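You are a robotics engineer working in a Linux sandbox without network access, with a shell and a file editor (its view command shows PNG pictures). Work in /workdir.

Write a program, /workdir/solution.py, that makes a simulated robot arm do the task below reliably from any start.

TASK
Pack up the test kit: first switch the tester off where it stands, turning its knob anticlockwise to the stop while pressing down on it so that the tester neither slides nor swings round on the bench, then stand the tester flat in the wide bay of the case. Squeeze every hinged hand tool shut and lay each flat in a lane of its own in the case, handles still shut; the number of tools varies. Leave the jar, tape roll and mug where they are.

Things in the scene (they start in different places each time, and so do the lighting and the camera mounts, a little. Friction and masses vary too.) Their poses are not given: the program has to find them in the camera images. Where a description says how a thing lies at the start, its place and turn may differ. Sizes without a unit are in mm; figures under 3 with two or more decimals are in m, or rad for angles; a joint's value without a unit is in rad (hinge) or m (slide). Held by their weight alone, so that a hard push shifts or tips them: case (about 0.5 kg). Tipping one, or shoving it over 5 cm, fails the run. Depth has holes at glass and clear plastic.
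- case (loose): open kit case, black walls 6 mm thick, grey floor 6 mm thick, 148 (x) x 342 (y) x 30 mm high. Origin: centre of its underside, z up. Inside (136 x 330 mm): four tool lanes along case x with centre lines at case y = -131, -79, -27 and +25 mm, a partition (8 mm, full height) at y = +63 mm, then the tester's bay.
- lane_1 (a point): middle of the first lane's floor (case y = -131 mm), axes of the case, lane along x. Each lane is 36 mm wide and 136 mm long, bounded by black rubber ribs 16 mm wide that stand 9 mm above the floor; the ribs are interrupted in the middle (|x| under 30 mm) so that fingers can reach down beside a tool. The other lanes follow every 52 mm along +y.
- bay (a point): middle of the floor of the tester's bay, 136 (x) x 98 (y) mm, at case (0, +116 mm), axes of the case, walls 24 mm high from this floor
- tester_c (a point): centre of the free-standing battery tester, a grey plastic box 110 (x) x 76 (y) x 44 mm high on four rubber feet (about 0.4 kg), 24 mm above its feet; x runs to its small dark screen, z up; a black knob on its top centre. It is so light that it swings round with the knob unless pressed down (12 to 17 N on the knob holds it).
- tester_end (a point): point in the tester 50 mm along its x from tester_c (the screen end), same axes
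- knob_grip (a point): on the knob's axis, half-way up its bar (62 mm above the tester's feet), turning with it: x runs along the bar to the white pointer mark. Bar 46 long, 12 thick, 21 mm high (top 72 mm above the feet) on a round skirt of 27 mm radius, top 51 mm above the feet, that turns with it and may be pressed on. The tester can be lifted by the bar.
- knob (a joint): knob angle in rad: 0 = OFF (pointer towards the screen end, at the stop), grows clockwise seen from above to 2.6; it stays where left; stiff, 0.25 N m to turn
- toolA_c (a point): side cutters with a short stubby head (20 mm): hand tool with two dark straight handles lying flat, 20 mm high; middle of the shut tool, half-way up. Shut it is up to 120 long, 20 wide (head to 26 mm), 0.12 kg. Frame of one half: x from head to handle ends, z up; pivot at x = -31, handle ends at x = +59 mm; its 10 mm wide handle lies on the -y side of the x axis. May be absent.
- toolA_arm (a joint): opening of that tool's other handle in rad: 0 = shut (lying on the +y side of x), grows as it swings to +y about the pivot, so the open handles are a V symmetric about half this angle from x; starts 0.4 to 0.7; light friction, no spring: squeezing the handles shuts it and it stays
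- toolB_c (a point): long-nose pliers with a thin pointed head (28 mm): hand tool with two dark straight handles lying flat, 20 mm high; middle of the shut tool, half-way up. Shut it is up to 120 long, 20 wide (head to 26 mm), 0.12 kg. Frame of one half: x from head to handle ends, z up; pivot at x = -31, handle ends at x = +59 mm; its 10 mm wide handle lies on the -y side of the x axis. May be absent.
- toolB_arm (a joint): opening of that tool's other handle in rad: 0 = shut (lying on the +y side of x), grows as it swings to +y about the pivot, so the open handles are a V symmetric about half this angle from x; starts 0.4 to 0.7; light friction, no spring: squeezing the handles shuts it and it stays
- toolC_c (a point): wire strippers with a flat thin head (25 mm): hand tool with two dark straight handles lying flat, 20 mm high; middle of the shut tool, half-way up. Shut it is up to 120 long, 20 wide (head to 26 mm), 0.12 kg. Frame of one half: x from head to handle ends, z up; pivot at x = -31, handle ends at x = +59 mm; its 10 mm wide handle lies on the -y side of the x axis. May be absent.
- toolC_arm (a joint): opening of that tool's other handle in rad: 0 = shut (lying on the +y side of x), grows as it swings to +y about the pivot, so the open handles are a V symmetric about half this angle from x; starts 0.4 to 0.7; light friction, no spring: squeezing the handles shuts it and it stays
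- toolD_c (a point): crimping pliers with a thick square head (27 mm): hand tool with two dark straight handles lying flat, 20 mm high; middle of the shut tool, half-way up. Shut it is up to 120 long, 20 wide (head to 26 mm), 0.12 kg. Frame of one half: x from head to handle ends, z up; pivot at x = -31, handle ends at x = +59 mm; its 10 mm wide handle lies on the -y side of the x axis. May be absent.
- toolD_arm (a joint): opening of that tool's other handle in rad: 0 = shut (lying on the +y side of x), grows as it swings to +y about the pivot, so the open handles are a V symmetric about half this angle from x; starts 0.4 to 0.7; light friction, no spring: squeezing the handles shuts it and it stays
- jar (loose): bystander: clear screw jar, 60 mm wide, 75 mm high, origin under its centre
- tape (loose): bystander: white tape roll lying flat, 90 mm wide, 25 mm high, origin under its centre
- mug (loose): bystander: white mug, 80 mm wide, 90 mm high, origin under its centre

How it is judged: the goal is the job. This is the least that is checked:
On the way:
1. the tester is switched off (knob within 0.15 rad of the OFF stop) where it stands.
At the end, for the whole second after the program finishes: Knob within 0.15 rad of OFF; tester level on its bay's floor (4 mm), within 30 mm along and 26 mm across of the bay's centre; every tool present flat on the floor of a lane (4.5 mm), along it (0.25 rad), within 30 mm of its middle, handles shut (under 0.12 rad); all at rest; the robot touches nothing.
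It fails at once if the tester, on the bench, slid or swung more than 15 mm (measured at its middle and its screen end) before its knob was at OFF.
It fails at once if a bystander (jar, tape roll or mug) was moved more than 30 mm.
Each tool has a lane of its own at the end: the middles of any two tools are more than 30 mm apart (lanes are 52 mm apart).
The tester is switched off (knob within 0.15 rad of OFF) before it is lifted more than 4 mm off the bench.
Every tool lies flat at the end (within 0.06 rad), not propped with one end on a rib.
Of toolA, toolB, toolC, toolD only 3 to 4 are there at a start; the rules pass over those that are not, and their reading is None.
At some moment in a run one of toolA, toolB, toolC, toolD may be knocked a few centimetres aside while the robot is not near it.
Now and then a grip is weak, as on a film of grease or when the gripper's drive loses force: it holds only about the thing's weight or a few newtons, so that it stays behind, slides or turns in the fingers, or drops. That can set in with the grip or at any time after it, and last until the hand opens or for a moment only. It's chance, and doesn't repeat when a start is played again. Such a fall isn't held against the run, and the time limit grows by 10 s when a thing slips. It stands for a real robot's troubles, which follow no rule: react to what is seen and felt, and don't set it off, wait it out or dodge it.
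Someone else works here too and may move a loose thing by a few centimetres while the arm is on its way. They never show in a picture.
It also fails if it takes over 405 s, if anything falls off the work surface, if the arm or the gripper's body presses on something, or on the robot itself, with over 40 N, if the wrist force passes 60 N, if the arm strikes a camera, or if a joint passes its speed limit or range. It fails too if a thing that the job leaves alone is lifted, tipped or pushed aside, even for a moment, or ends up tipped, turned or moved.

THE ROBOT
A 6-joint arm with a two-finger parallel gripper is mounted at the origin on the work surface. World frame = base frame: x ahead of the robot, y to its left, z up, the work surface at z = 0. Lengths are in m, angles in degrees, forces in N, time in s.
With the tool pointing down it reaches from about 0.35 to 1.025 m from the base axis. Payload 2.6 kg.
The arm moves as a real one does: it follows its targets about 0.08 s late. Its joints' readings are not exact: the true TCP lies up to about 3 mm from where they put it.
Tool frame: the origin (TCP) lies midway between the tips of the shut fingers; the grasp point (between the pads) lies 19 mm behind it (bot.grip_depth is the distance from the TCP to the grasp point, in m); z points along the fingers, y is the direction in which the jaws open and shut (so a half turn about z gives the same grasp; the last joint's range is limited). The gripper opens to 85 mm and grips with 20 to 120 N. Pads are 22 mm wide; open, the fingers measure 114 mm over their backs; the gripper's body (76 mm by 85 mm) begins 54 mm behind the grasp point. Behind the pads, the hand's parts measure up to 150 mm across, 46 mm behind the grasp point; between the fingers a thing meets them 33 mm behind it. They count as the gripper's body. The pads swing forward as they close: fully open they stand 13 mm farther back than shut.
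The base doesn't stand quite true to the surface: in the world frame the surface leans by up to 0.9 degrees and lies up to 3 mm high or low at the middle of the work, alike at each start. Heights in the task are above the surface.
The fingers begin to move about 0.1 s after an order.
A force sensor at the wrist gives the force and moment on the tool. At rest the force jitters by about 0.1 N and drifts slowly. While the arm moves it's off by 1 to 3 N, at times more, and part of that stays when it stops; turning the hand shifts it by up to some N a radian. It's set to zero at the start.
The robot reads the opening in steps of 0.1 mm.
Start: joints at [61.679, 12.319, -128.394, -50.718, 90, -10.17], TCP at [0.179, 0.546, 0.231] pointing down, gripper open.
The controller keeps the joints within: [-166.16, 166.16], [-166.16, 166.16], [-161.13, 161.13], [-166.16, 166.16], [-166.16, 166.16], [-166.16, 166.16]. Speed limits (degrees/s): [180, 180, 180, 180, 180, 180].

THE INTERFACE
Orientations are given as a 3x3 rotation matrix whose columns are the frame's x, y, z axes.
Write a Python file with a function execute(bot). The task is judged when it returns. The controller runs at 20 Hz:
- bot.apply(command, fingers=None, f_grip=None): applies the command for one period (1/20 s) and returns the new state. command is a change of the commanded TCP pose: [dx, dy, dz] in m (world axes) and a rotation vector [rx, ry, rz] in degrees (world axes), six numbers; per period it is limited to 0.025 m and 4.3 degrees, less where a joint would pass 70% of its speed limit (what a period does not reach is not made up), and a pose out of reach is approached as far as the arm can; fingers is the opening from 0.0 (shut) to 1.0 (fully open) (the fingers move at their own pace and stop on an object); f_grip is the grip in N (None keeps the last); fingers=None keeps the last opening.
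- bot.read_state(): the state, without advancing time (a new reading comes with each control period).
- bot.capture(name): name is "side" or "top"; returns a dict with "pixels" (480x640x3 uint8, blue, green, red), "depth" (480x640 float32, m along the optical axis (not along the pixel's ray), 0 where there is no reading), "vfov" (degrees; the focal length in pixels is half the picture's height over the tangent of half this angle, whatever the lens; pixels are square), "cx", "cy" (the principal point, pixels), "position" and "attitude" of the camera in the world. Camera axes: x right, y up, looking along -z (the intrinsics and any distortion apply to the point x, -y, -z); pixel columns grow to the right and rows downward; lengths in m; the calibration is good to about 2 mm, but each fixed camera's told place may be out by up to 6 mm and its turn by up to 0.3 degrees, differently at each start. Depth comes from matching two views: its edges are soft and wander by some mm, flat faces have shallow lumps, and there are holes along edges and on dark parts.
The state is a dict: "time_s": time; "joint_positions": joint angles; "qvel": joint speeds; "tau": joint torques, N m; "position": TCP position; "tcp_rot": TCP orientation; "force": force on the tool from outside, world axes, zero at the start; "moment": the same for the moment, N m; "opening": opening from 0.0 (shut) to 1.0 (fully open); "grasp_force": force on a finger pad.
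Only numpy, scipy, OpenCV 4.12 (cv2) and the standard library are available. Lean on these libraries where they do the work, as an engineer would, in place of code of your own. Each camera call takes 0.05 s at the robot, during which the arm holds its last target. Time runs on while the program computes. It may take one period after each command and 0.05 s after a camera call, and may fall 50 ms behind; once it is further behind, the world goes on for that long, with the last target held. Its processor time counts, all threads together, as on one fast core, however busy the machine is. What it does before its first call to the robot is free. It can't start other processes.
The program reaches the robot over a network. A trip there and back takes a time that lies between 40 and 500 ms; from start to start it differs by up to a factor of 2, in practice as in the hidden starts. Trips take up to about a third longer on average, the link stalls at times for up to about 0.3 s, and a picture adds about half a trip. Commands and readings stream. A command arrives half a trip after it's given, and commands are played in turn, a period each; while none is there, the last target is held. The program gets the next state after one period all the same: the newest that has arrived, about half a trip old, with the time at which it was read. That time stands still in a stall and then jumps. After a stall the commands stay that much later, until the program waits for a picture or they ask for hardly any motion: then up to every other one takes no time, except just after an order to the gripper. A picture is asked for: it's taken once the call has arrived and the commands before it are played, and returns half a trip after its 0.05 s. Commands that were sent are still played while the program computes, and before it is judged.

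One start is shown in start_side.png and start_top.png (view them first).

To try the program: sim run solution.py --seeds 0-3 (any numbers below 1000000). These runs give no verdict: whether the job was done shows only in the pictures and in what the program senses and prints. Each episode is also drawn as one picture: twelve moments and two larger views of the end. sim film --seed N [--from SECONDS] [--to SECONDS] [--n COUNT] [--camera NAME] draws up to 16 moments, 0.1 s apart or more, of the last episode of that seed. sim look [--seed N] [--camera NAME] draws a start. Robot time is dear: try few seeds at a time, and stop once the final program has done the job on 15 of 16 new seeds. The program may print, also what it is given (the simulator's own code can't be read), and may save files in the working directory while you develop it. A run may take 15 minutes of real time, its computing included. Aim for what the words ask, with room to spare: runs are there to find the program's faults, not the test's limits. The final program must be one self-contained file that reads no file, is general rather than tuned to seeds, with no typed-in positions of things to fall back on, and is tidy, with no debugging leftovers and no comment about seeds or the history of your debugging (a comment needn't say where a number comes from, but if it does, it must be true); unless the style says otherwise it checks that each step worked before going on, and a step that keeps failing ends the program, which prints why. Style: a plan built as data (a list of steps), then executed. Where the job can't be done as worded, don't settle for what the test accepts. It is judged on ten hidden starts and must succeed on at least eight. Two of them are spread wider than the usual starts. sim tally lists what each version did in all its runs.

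View /workdir/start_side.png

View /workdir/start_top.png

```bash
cd /workdir; ls -la; sim --help; nproc; python3 -V
```

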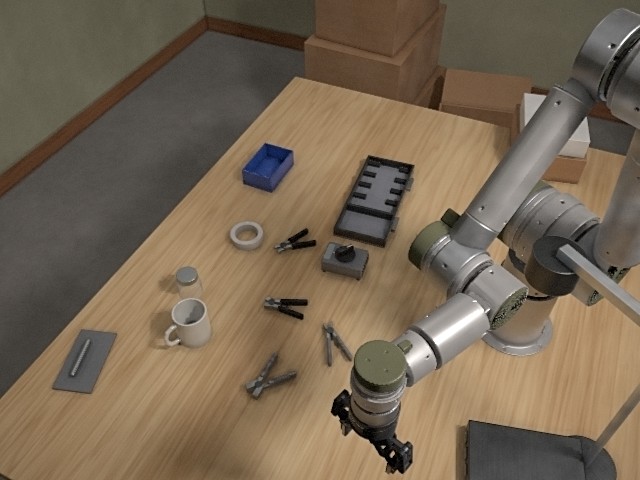

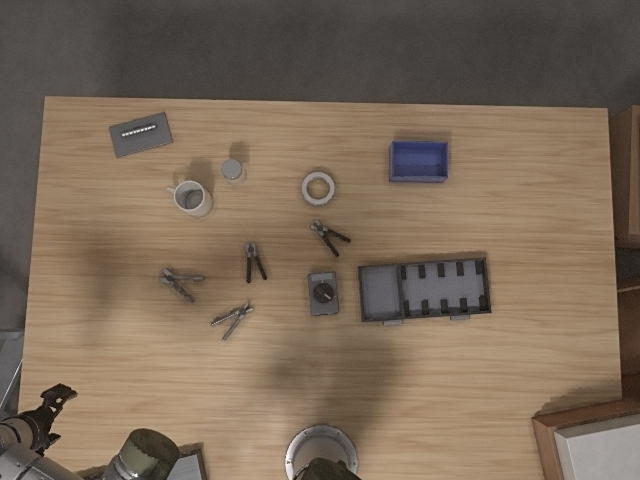

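```text
total 788
drwxr-xr-x  3 agent agent   4096 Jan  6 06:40 .
drwxr-xr-x 23 root  root    4096 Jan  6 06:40 ..
drwxr-xr-x  2 agent agent   4096 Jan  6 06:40 pics
-rw-r--r--  1 agent agent 419520 Jan  1  1970 start_side.png
-rw-r--r--  1 agent agent 371261 Jan  1  1970 start_top.png
usage: sim [-h] {run,look,film,tally} ...

positional arguments:
  {run,look,film,tally}

options:
  -h, --help            show this help message and exit
4
Python 3.13.15
```

```bash
cd /workdir; for c in run look film tally; do sim $c --help; done; ls pics; python3 -c "import matplotlib; print(matplotlib.__version__)"; pip list 2>/dev/null
```

```text
usage: sim run [-h] [--seeds SEEDS] [--film] program

positional arguments:
  program

options:
  -h, --help     show this help message and exit
  --seeds SEEDS
  --film
usage: sim look [-h] [--seed SEED] [--camera CAMERA]

options:
  -h, --help       show this help message and exit
  --seed SEED
  --camera CAMERA
usage: sim film [-h] [--seed SEED] [--from START] [--to STOP] [--n N]
                [--camera CAMERA]

options:
  -h, --help       show this help message and exit
  --seed SEED
  --from START
  --to STOP
  --n N
  --camera CAMERA
usage: sim tally [-h] [program]

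positional arguments:
  program

options:
  -h, --help  show this help message and exit
Traceback (most recent call last):
  File "<string>", line 1, in <module>
    import matplotlib; print(matplotlib.__version__)
    ^^^^^^^^^^^^^^^^^
ModuleNotFoundError: No module named 'matplotlib'
```

```bash
cd /workdir; mkdir -p data; cat > grab.py <<'E'
import pickle, numpy as np, time, os
def execute(bot):
    s=bot.read_state(); print(s, bot.grip_depth)
    out={'top':[], 'side':[], 's':s}
    for i in range(4):
        for c in ('top','side'):
            out[c].append(bot.capture(c)); print(c, bot.read_state()['time_s'])
    n=len([f for f in os.listdir('data') if f.startswith('g')])
    pickle.dump(out,open('data/g%02d_%d.pkl'%(n,os.getpid()),'wb'))
    for c in ('top','side'): print({k:v for k,v in out[c][0].items() if k not in('pixels','depth')})
E
time sim run grab.py --seeds 0-1; ls data pics
```

```text
seed 0: ran (5.53 s)
  peaks (forces smoothed over 0.04 s; joint_speed as a share of its limit): {'wrist_N': 0.06, 'joint_speed': 0.0}
  printed:
    {'time_s': 0.0, 'joint_positions': array([  61.68808935,   12.32141125, -128.40302193,  -50.45075238,
             90.00159779,  -10.17026457]), 'qvel': array([ 0.09361097, -0.057548  , -0.04527002, -0.03878008, -0.04309682,
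           -0.01826284]), 'tau': array([-5.06631301e-01, -5.70578616e+01,  3.12788576e+01, -6.60675977e+00,
           -6.21295145e-03,  1.15267795e-02]), 'position': array([0.17846689, 0.54539488, 0.23014875]), 'tcp_rot': array([[ 3.11361926e-01,  9.50288644e-01, -2.28996082e-03],
           [ 9.50279797e-01, -3.11369129e-01, -4.19200270e-03],
           [-4.69663567e-03, -8.70873471e-04, -9.99988592e-01]]), 'force': array([0., 0., 0.]), 'moment': array([-5.53133737e-05, -7.78276840e-04,  4.70787754e-04]), 'grasp_force': 0.0, 'opening': 0.9998360655737705} 0.0187
    top 0.3667
    side 0.9
    top 1.4333
    side 1.9583
    top 2.4917
    side 3.0167
    top 3.55
    side 4.075
    {'vfov': 56.240999143616826, 'cx': 323.6402324021921, 'cy': 246.65813800494428, 'position': array([ 0.45852253, -0.01421388,  1.20131123]), 'attitude': array([[-0.00736028,  0.99607683, -0.08818607],
           [-0.99996229, -0.00773803, -0.00394246],
           [-0.00460938,  0.08815373,  0.99609622]])}
    {'vfov': 44.4621039855948, 'cx': 311.2358696605322, 'cy': 233.33982858313044, 'position': array([0.07352544, 0.9335986 , 1.14954537]), 'attitude': array([[-0.87833121,  0.35611484, -0.31893025],
           [-0.47754691, -0.62292399,  0.61960847],
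           [ 0.02198247,  0.69652561,  0.71719512]])}
seed 1: ran (4.17 s)
  peaks (forces smoothed over 0.04 s; joint_speed as a share of its limit): {'wrist_N': 0.06, 'joint_speed': 0.0}
  printed:
    {'time_s': 0.0, 'joint_positions': array([  61.68820576,   12.32151794, -128.40318428,  -50.45086826,
             90.00163067,  -10.16995664]), 'qvel': array([ 0.0464774 , -0.02432212, -0.03521725, -0.01324963,  0.08806118,
            0.0412089 ]), 'tau': array([-5.00399124e-01, -5.70955476e+01,  3.12930816e+01, -6.60249179e+00,
            2.55448360e-02,  2.67939089e-02]), 'position': array([0.1784651 , 0.54539426, 0.23014684]), 'tcp_rot': array([[ 3.11365097e-01,  9.50287601e-01, -2.29172543e-03],
           [ 9.50278746e-01, -3.11372310e-01, -4.19408855e-03],
           [-4.69917018e-03, -8.71885177e-04, -9.99988579e-01]]), 'force': array([0., 0., 0.]), 'moment': array([0.00902067, 0.00601343, 0.00339909]), 'grasp_force': 0.0, 'opening': 0.9998360655737705} 0.0187
    top 0.2583
    side 0.6167
    top 0.975
    side 1.3333
    top 1.6917
    side 2.05
    top 2.4083
    side 2.7667
    {'vfov': 56.240999143616826, 'cx': 323.6402324021921, 'cy': 246.65813800494428, 'position': array([ 0.44129697, -0.00378378,  1.22267079]), 'attitude': array([[-0.02016076,  0.99501862, -0.09762932],
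           [-0.99975233, -0.02098399, -0.00741268],
           [-0.00942441,  0.0974557 ,  0.99519524]])}
    {'vfov': 44.4621039855948, 'cx': 311.2358696605322, 'cy': 233.33982858313044, 'position': array([0.07328346, 0.94783034, 1.16406408]), 'attitude': array([[-0.89382427,  0.31897685, -0.31516969],
           [-0.44837209, -0.6457395 ,  0.61804771],
           [-0.00637461,  0.69373934,  0.72019796]])}
2 run
data:
g00_888.pkl
g01_887.pkl

pics:

real	0m12.225s
user	0m0.040s
sys	0m0.018s
```

```bash
cd /workdir; sed -i 's/print(s, bot.grip_depth)/pass/; s/; print(c, bot.read_state.*$//; /for c in (.top.,.side.): print/d' grab.py; sim run grab.py --seeds 2-11 | grep seed; ls data
cat > viz.py <<'E'
import pickle,glob,numpy as np,cv2
def cloud(c,d=None):
    d=c['depth'] if d is None else d
    f=240/np.tan(np.radians(c['vfov'])/2)
    u,v=np.meshgrid(np.arange(640),np.arange(480))
    P=np.stack([(u-c['cx'])/f*d,-(v-c['cy'])/f*d,-d],-1)
    return P@c['attitude'].T+c['position']
if __name__=='__main__':
  fs=sorted(glob.glob('data/g*'))
  T=[pickle.load(open(f,'rb'))['top'][0]['pixels'][80:400] for f in fs]
  cv2.imwrite('a.png',np.vstack([np.hstack(T[i:i+3]) for i in range(0,12,3)]))
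  T=[pickle.load(open(f,'rb'))['side'][0]['pixels'] for f in fs]
  cv2.imwrite('b.png',np.vstack([np.hstack(T[i:i+3]) for i in range(0,12,3)]))
  g=pickle.load(open(fs[0],'rb'))
  rows=[]
  for cam,sl in(('top',np.s_[150:360,130:520]),('side',np.s_[150:420,100:490])):
    c=g[cam][0]; z=cloud(c)[...,2]
    im=cv2.applyColorMap(np.clip((z+.015)/.07*255,0,255).astype(np.uint8),cv2.COLORMAP_TURBO); im[c['depth']==0]=0
    rows.append(np.hstack([c['pixels'][sl],im[sl]]))
    D=np.array([x['depth'] for x in g[cam]]); ok=(D>0).all(0); print(cam,np.median(D.std(0)[ok]), np.array([x['pixels'] for x in g[cam]]).astype(float).std(0).mean())
  cv2.imwrite('c.png',cv2.resize(np.vstack(rows),None,fx=2.5,fy=2.5,interpolation=cv2.INTER_NEAREST))
E
python3 viz.py
```

View /workdir/a.png

View /workdir/b.png

View /workdir/c.png

```text
seed 2: ran (5.34 s)
seed 3: ran (5.28 s)
seed 4: ran (4.96 s)
seed 5: ran (4.44 s)
seed 6: ran (5.02 s)
seed 7: ran (4.12 s)
seed 8: ran (5.72 s)
seed 9: ran (3.99 s)
seed 10: ran (4.6 s)
seed 11: ran (4.55 s)
g00_888.pkl
g01_887.pkl
g02_1517.pkl
g03_1514.pkl
g04_1515.pkl
g05_1509.pkl
g06_2713.pkl
g07_2712.pkl
g08_2721.pkl
g09_2718.pkl
g10_3848.pkl
g11_3915.pkl
top 0.002505152 1.1534651354787981
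side 0.0035850976 1.2294632460616464
```

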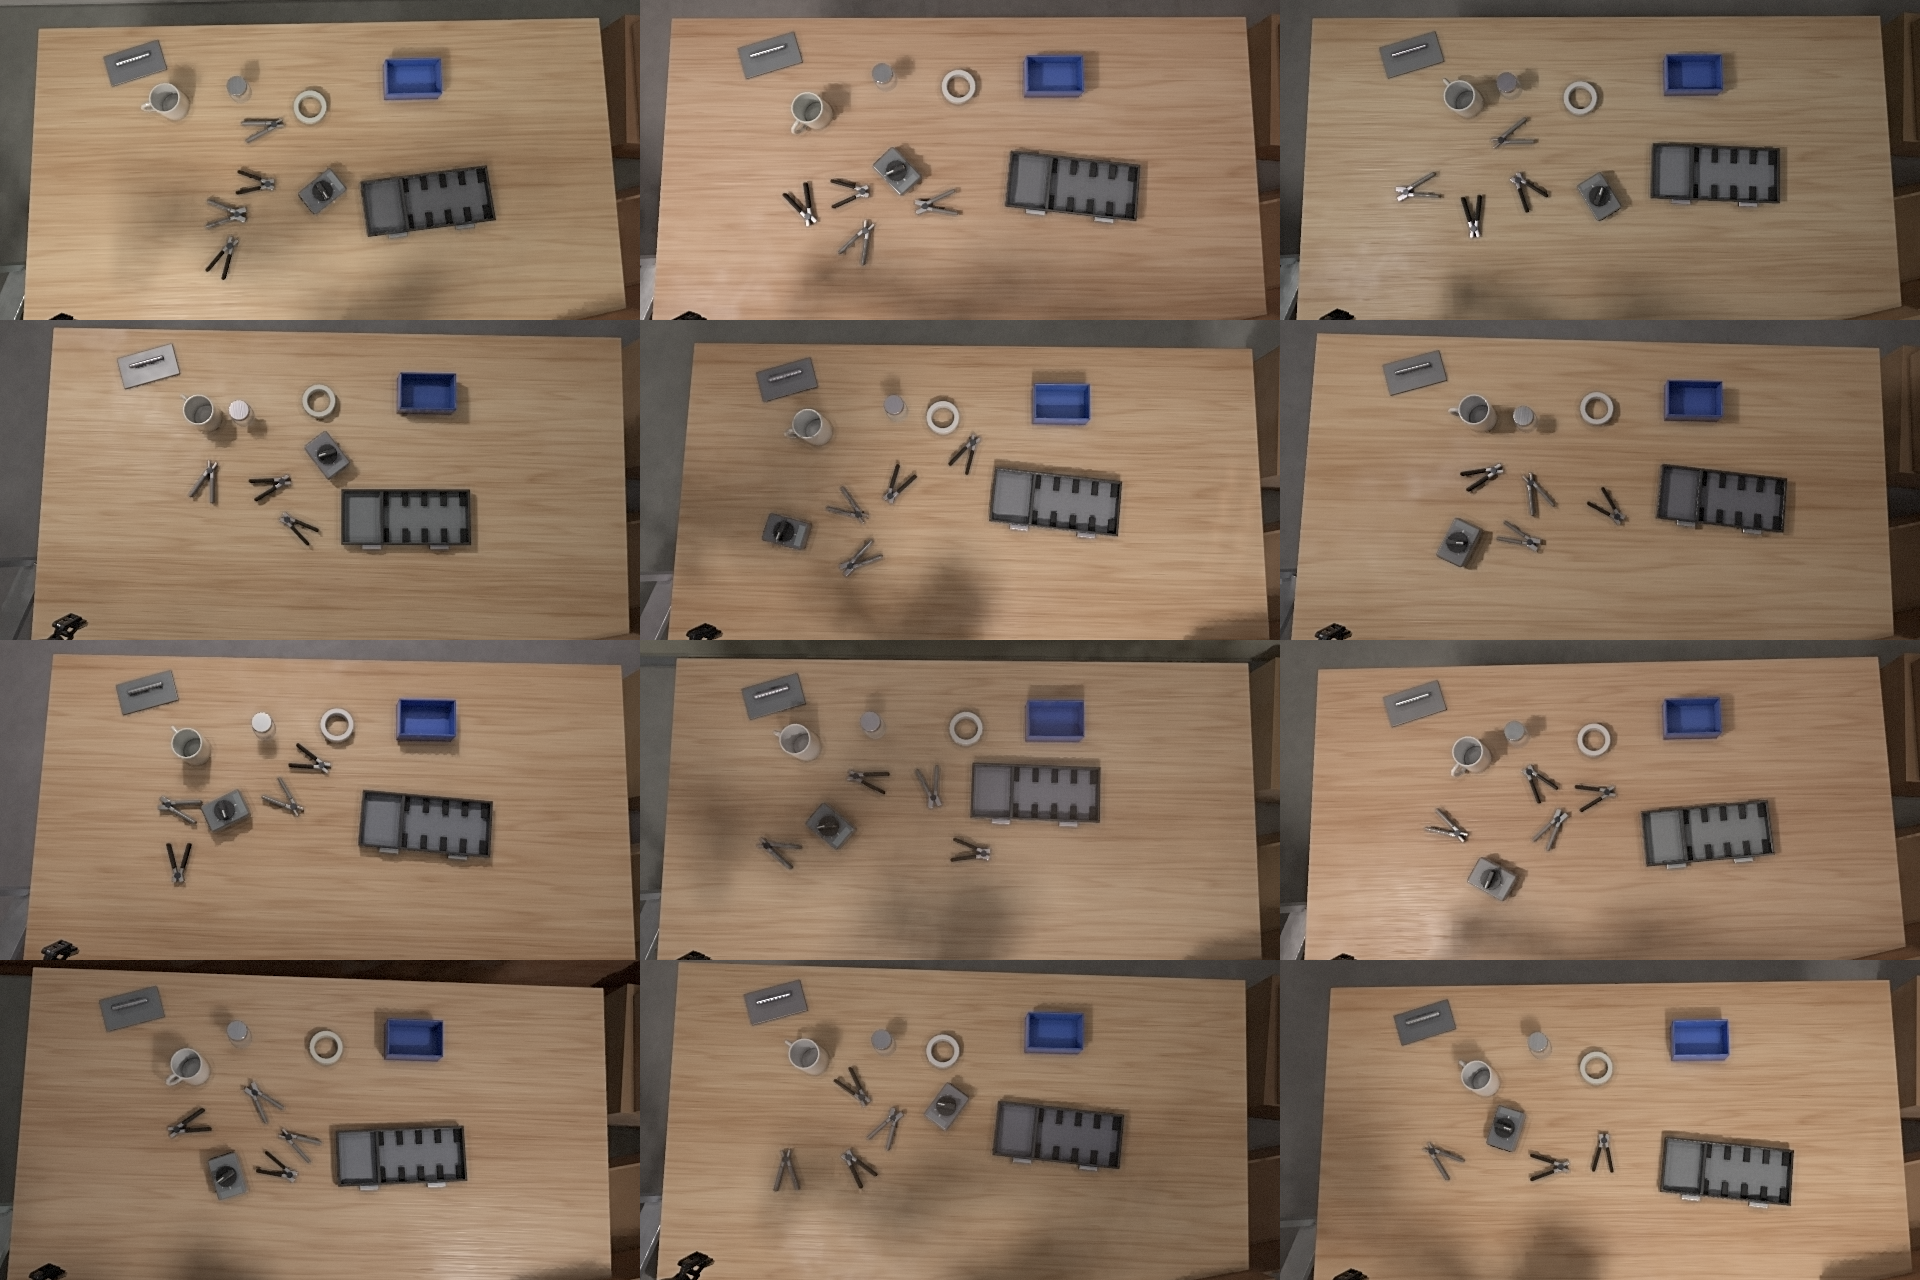

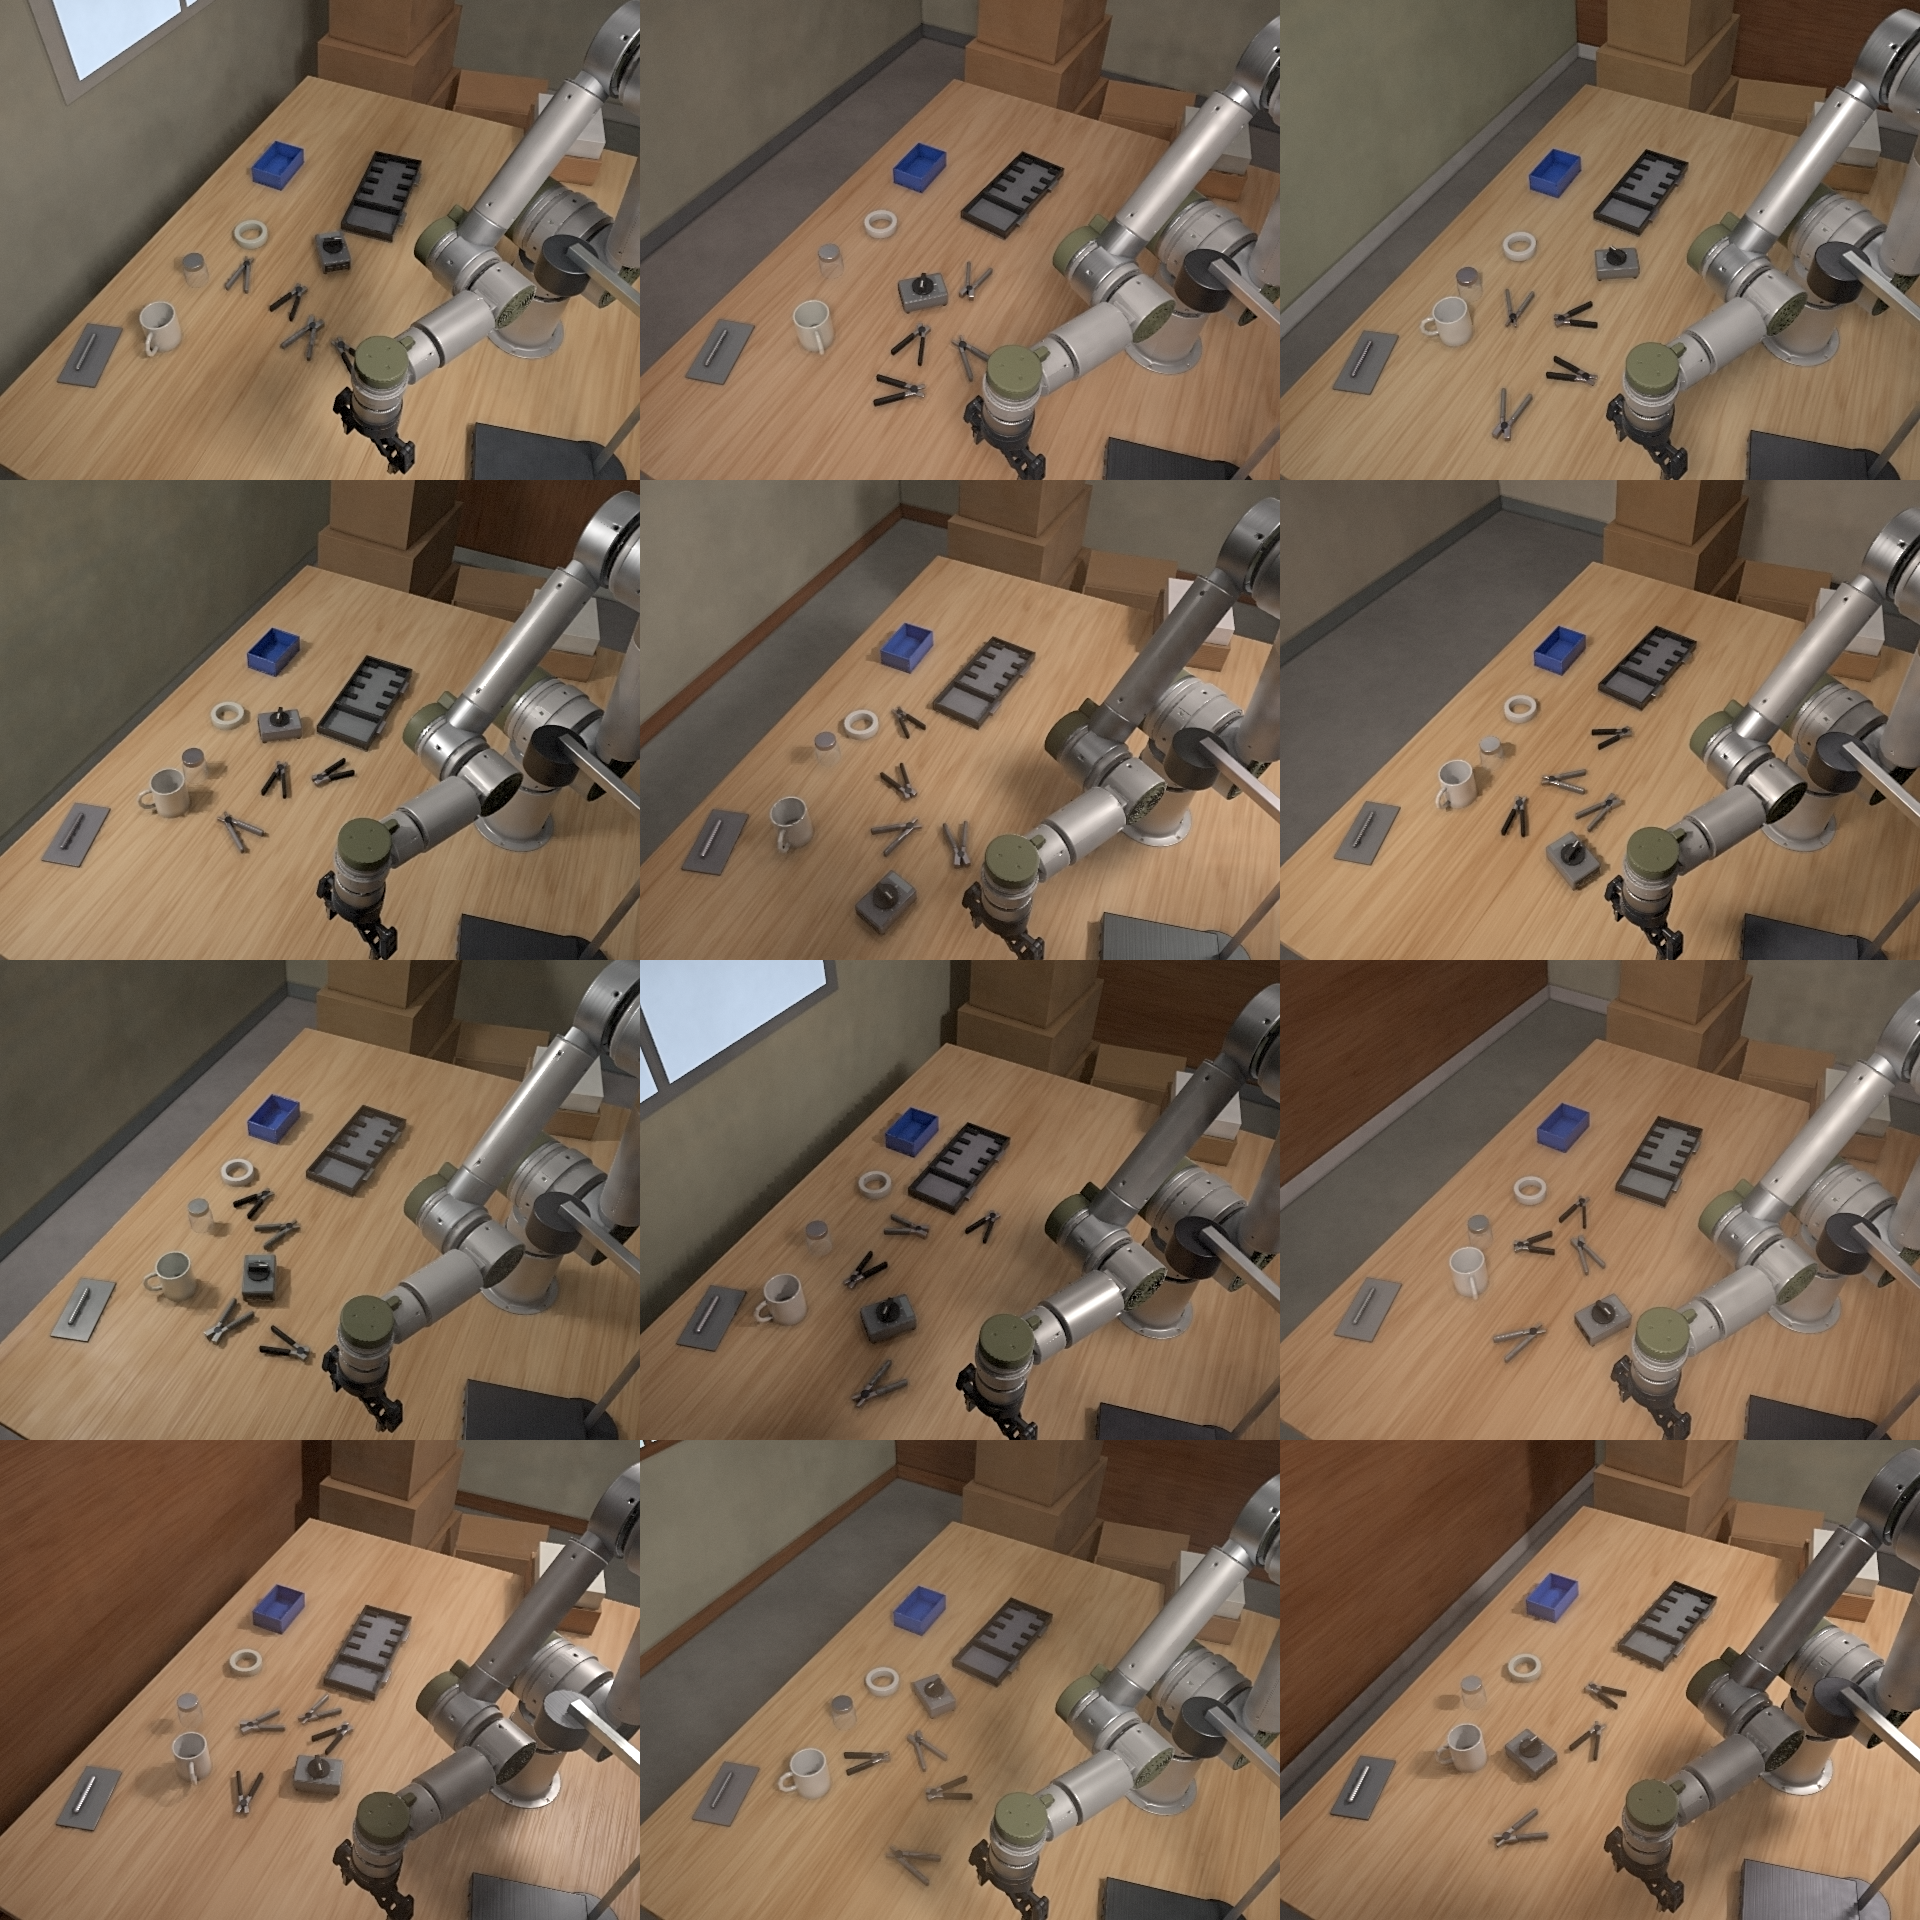

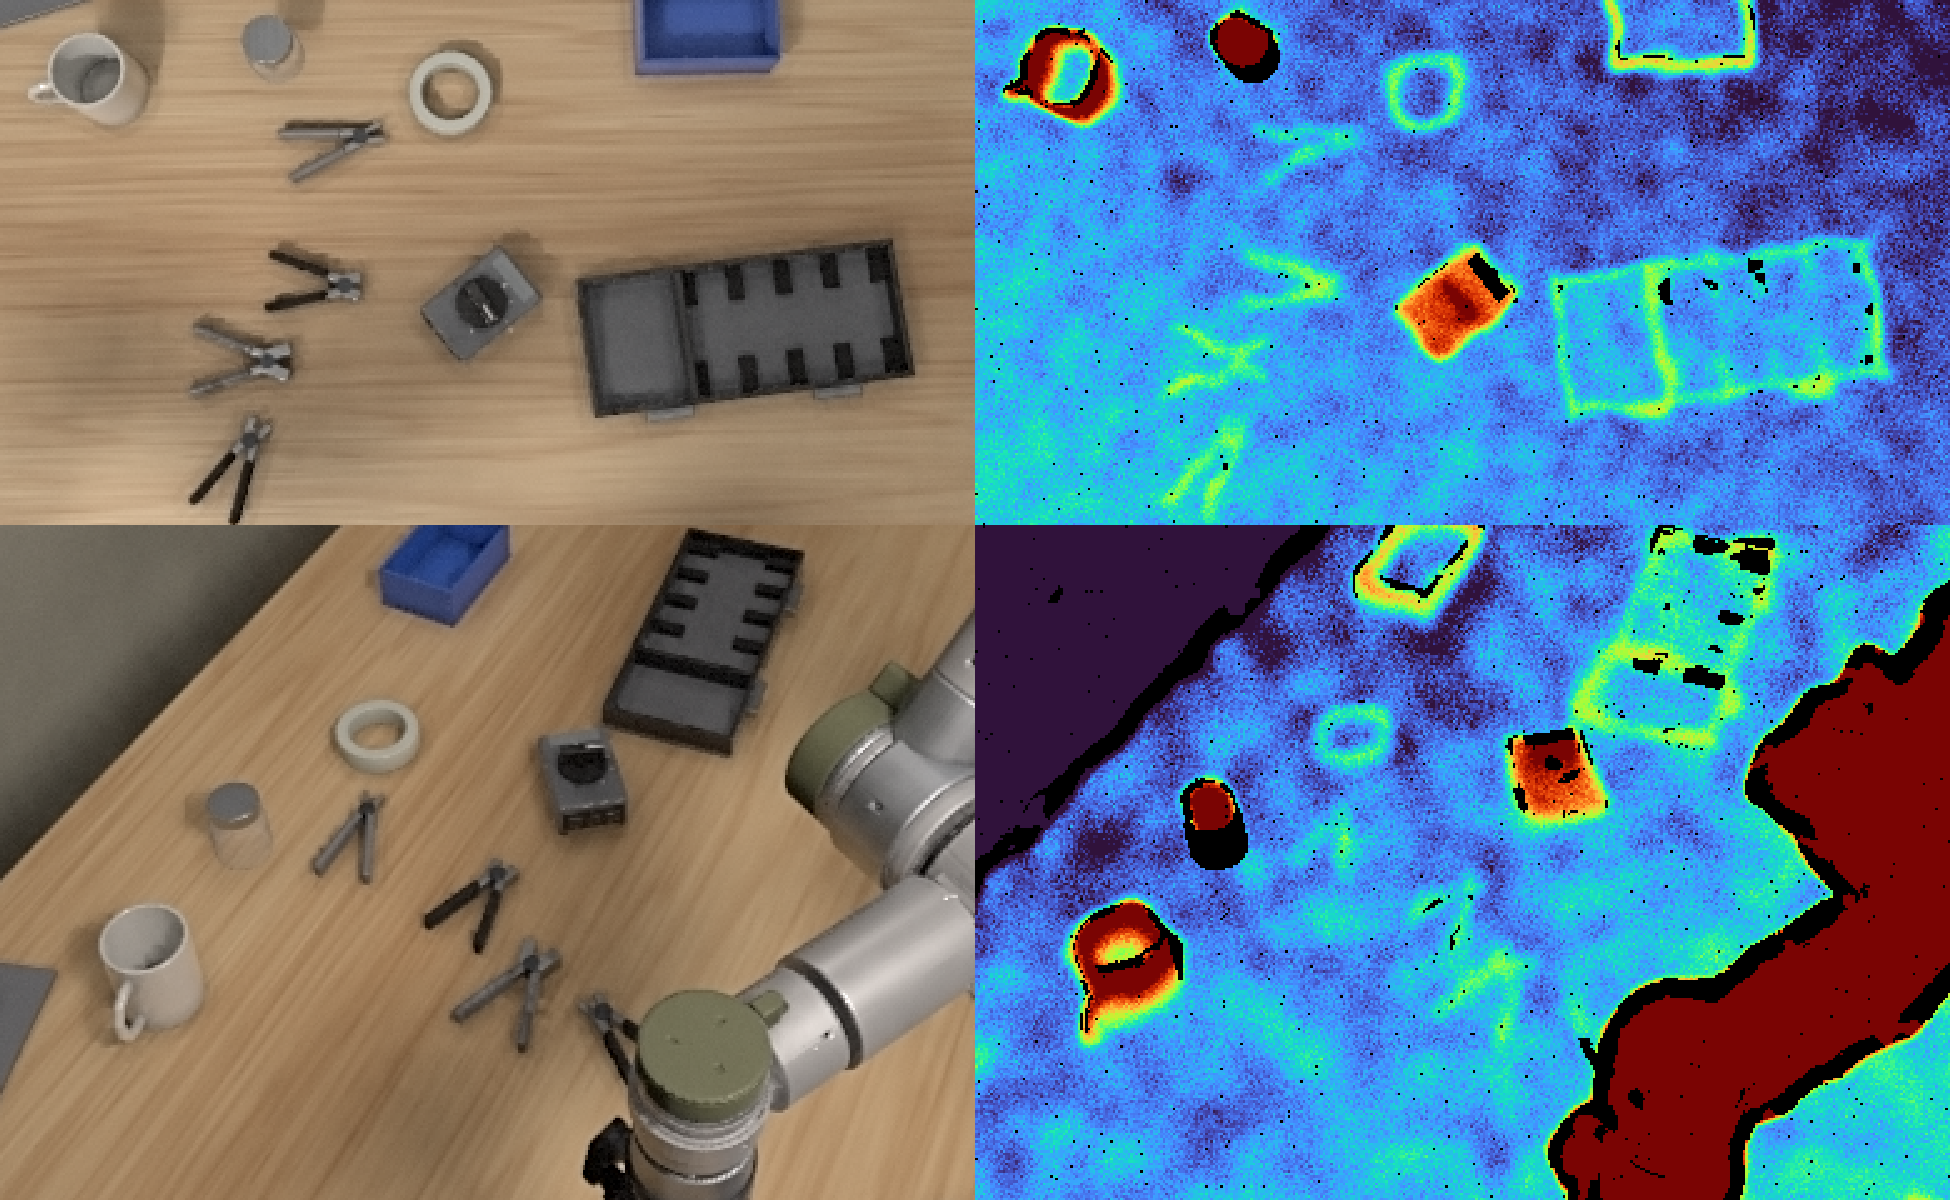

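```bash
cd /workdir; cat > v2.py <<'E'
from viz import *
fs=sorted(glob.glob('data/g*'))
G=[pickle.load(open(f,'rb')) for f in fs]
tp=[(322,190),(257,171),(321,195),(327,135),(146,211),(180,222),(226,171),(190,185),(212,238),(226,215),(306,146),(225,168)]
def proj(c,P):
    f=240/np.tan(np.radians(c['vfov'])/2); Q=(P-c['position'])@c['attitude']
    return np.stack([c['cx']+f*Q[...,0]/-Q[...,2],c['cy']-f*Q[...,1]/-Q[...,2]],-1)
T=[]
for g,(u,v) in zip(G,tp):
    v+=80
    c=g['top'][0]; P=cloud(c)[v-5:v+5,u-5:u+5].reshape(-1,3); P=np.median(P,0)
    row=[]
    for cam in('top','side'):
        c=g[cam][0]; im=np.mean([x['pixels'] for x in g[cam]],0)
        uu,vv=proj(c,P).astype(int); r=30 if cam=='top' else 34
        im=np.clip((im[vv-r:vv+r,uu-r:uu+r]/255)**.7*300,0,255).astype(np.uint8)
        row.append(cv2.resize(im,(320,320),interpolation=cv2.INTER_CUBIC))
    T.append(np.hstack(row))
cv2.imwrite('a.png',np.vstack([np.hstack(T[i:i+3]) for i in range(0,12,3)]))
T=[cv2.resize(np.mean([x['pixels'] for x in G[i]['top']],0).astype(np.uint8)[180:370,110:350],None,fx=4,fy=4,interpolation=cv2.INTER_CUBIC) for i in (0,2,6,10)]
cv2.imwrite('b.png',np.vstack([np.hstack(T[:2]),np.hstack(T[2:])]))
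for g in G:
  o=[]
  for cam in('top','side'):
    c=g[cam][0]; P=cloud(c,np.median([x['depth'] for x in g[cam]],0)).reshape(-1,3)
    m=(P[:,0]>.25)&(P[:,0]<.9)&(abs(P[:,1])<.55)&(abs(P[:,2])<.03); Q=P[m]
    A=np.c_[Q[:,0]-.55,Q[:,1],np.ones(len(Q))];k=np.ones(len(Q),bool)
    for _ in range(5):
        w=np.linalg.lstsq(A[k],Q[k,2],rcond=None)[0];k=abs(A@w-Q[:,2])<.007
    o+=list(w*1000)
  print(np.round(o,1))
E
python3 v2.py
```

View /workdir/a.png

View /workdir/b.png

```text
[-14.5  11.1  -3.8 -15.5   3.8  -2. ]
[-12.9   7.9   2.6 -15.8   9.4 -17.2]
[-12.4   6.8  -0.9 -11.2   7.3  -0.8]
[-13.2   3.1   3.6 -12.6   0.8   1.7]
[-14.3   6.5  -8.9 -12.4   9.   -3.9]
[-9.2  6.1  4.6 -6.9  8.4  3.9]
[ -9.4   5.7 -14.7 -12.7   7.3   0.2]
[-11.5   2.3  -2.1  -6.5   6.4   8.5]
[-12.1   5.9  -0.9 -16.   10.3 -14.2]
[-13.2   6.5  -0.7 -15.    3.3   5.9]
[-13.5  10.2  -2.9 -16.5   9.4  -5. ]
[-16.1   5.4  -2.7 -14.6   6.3   4.4]
```

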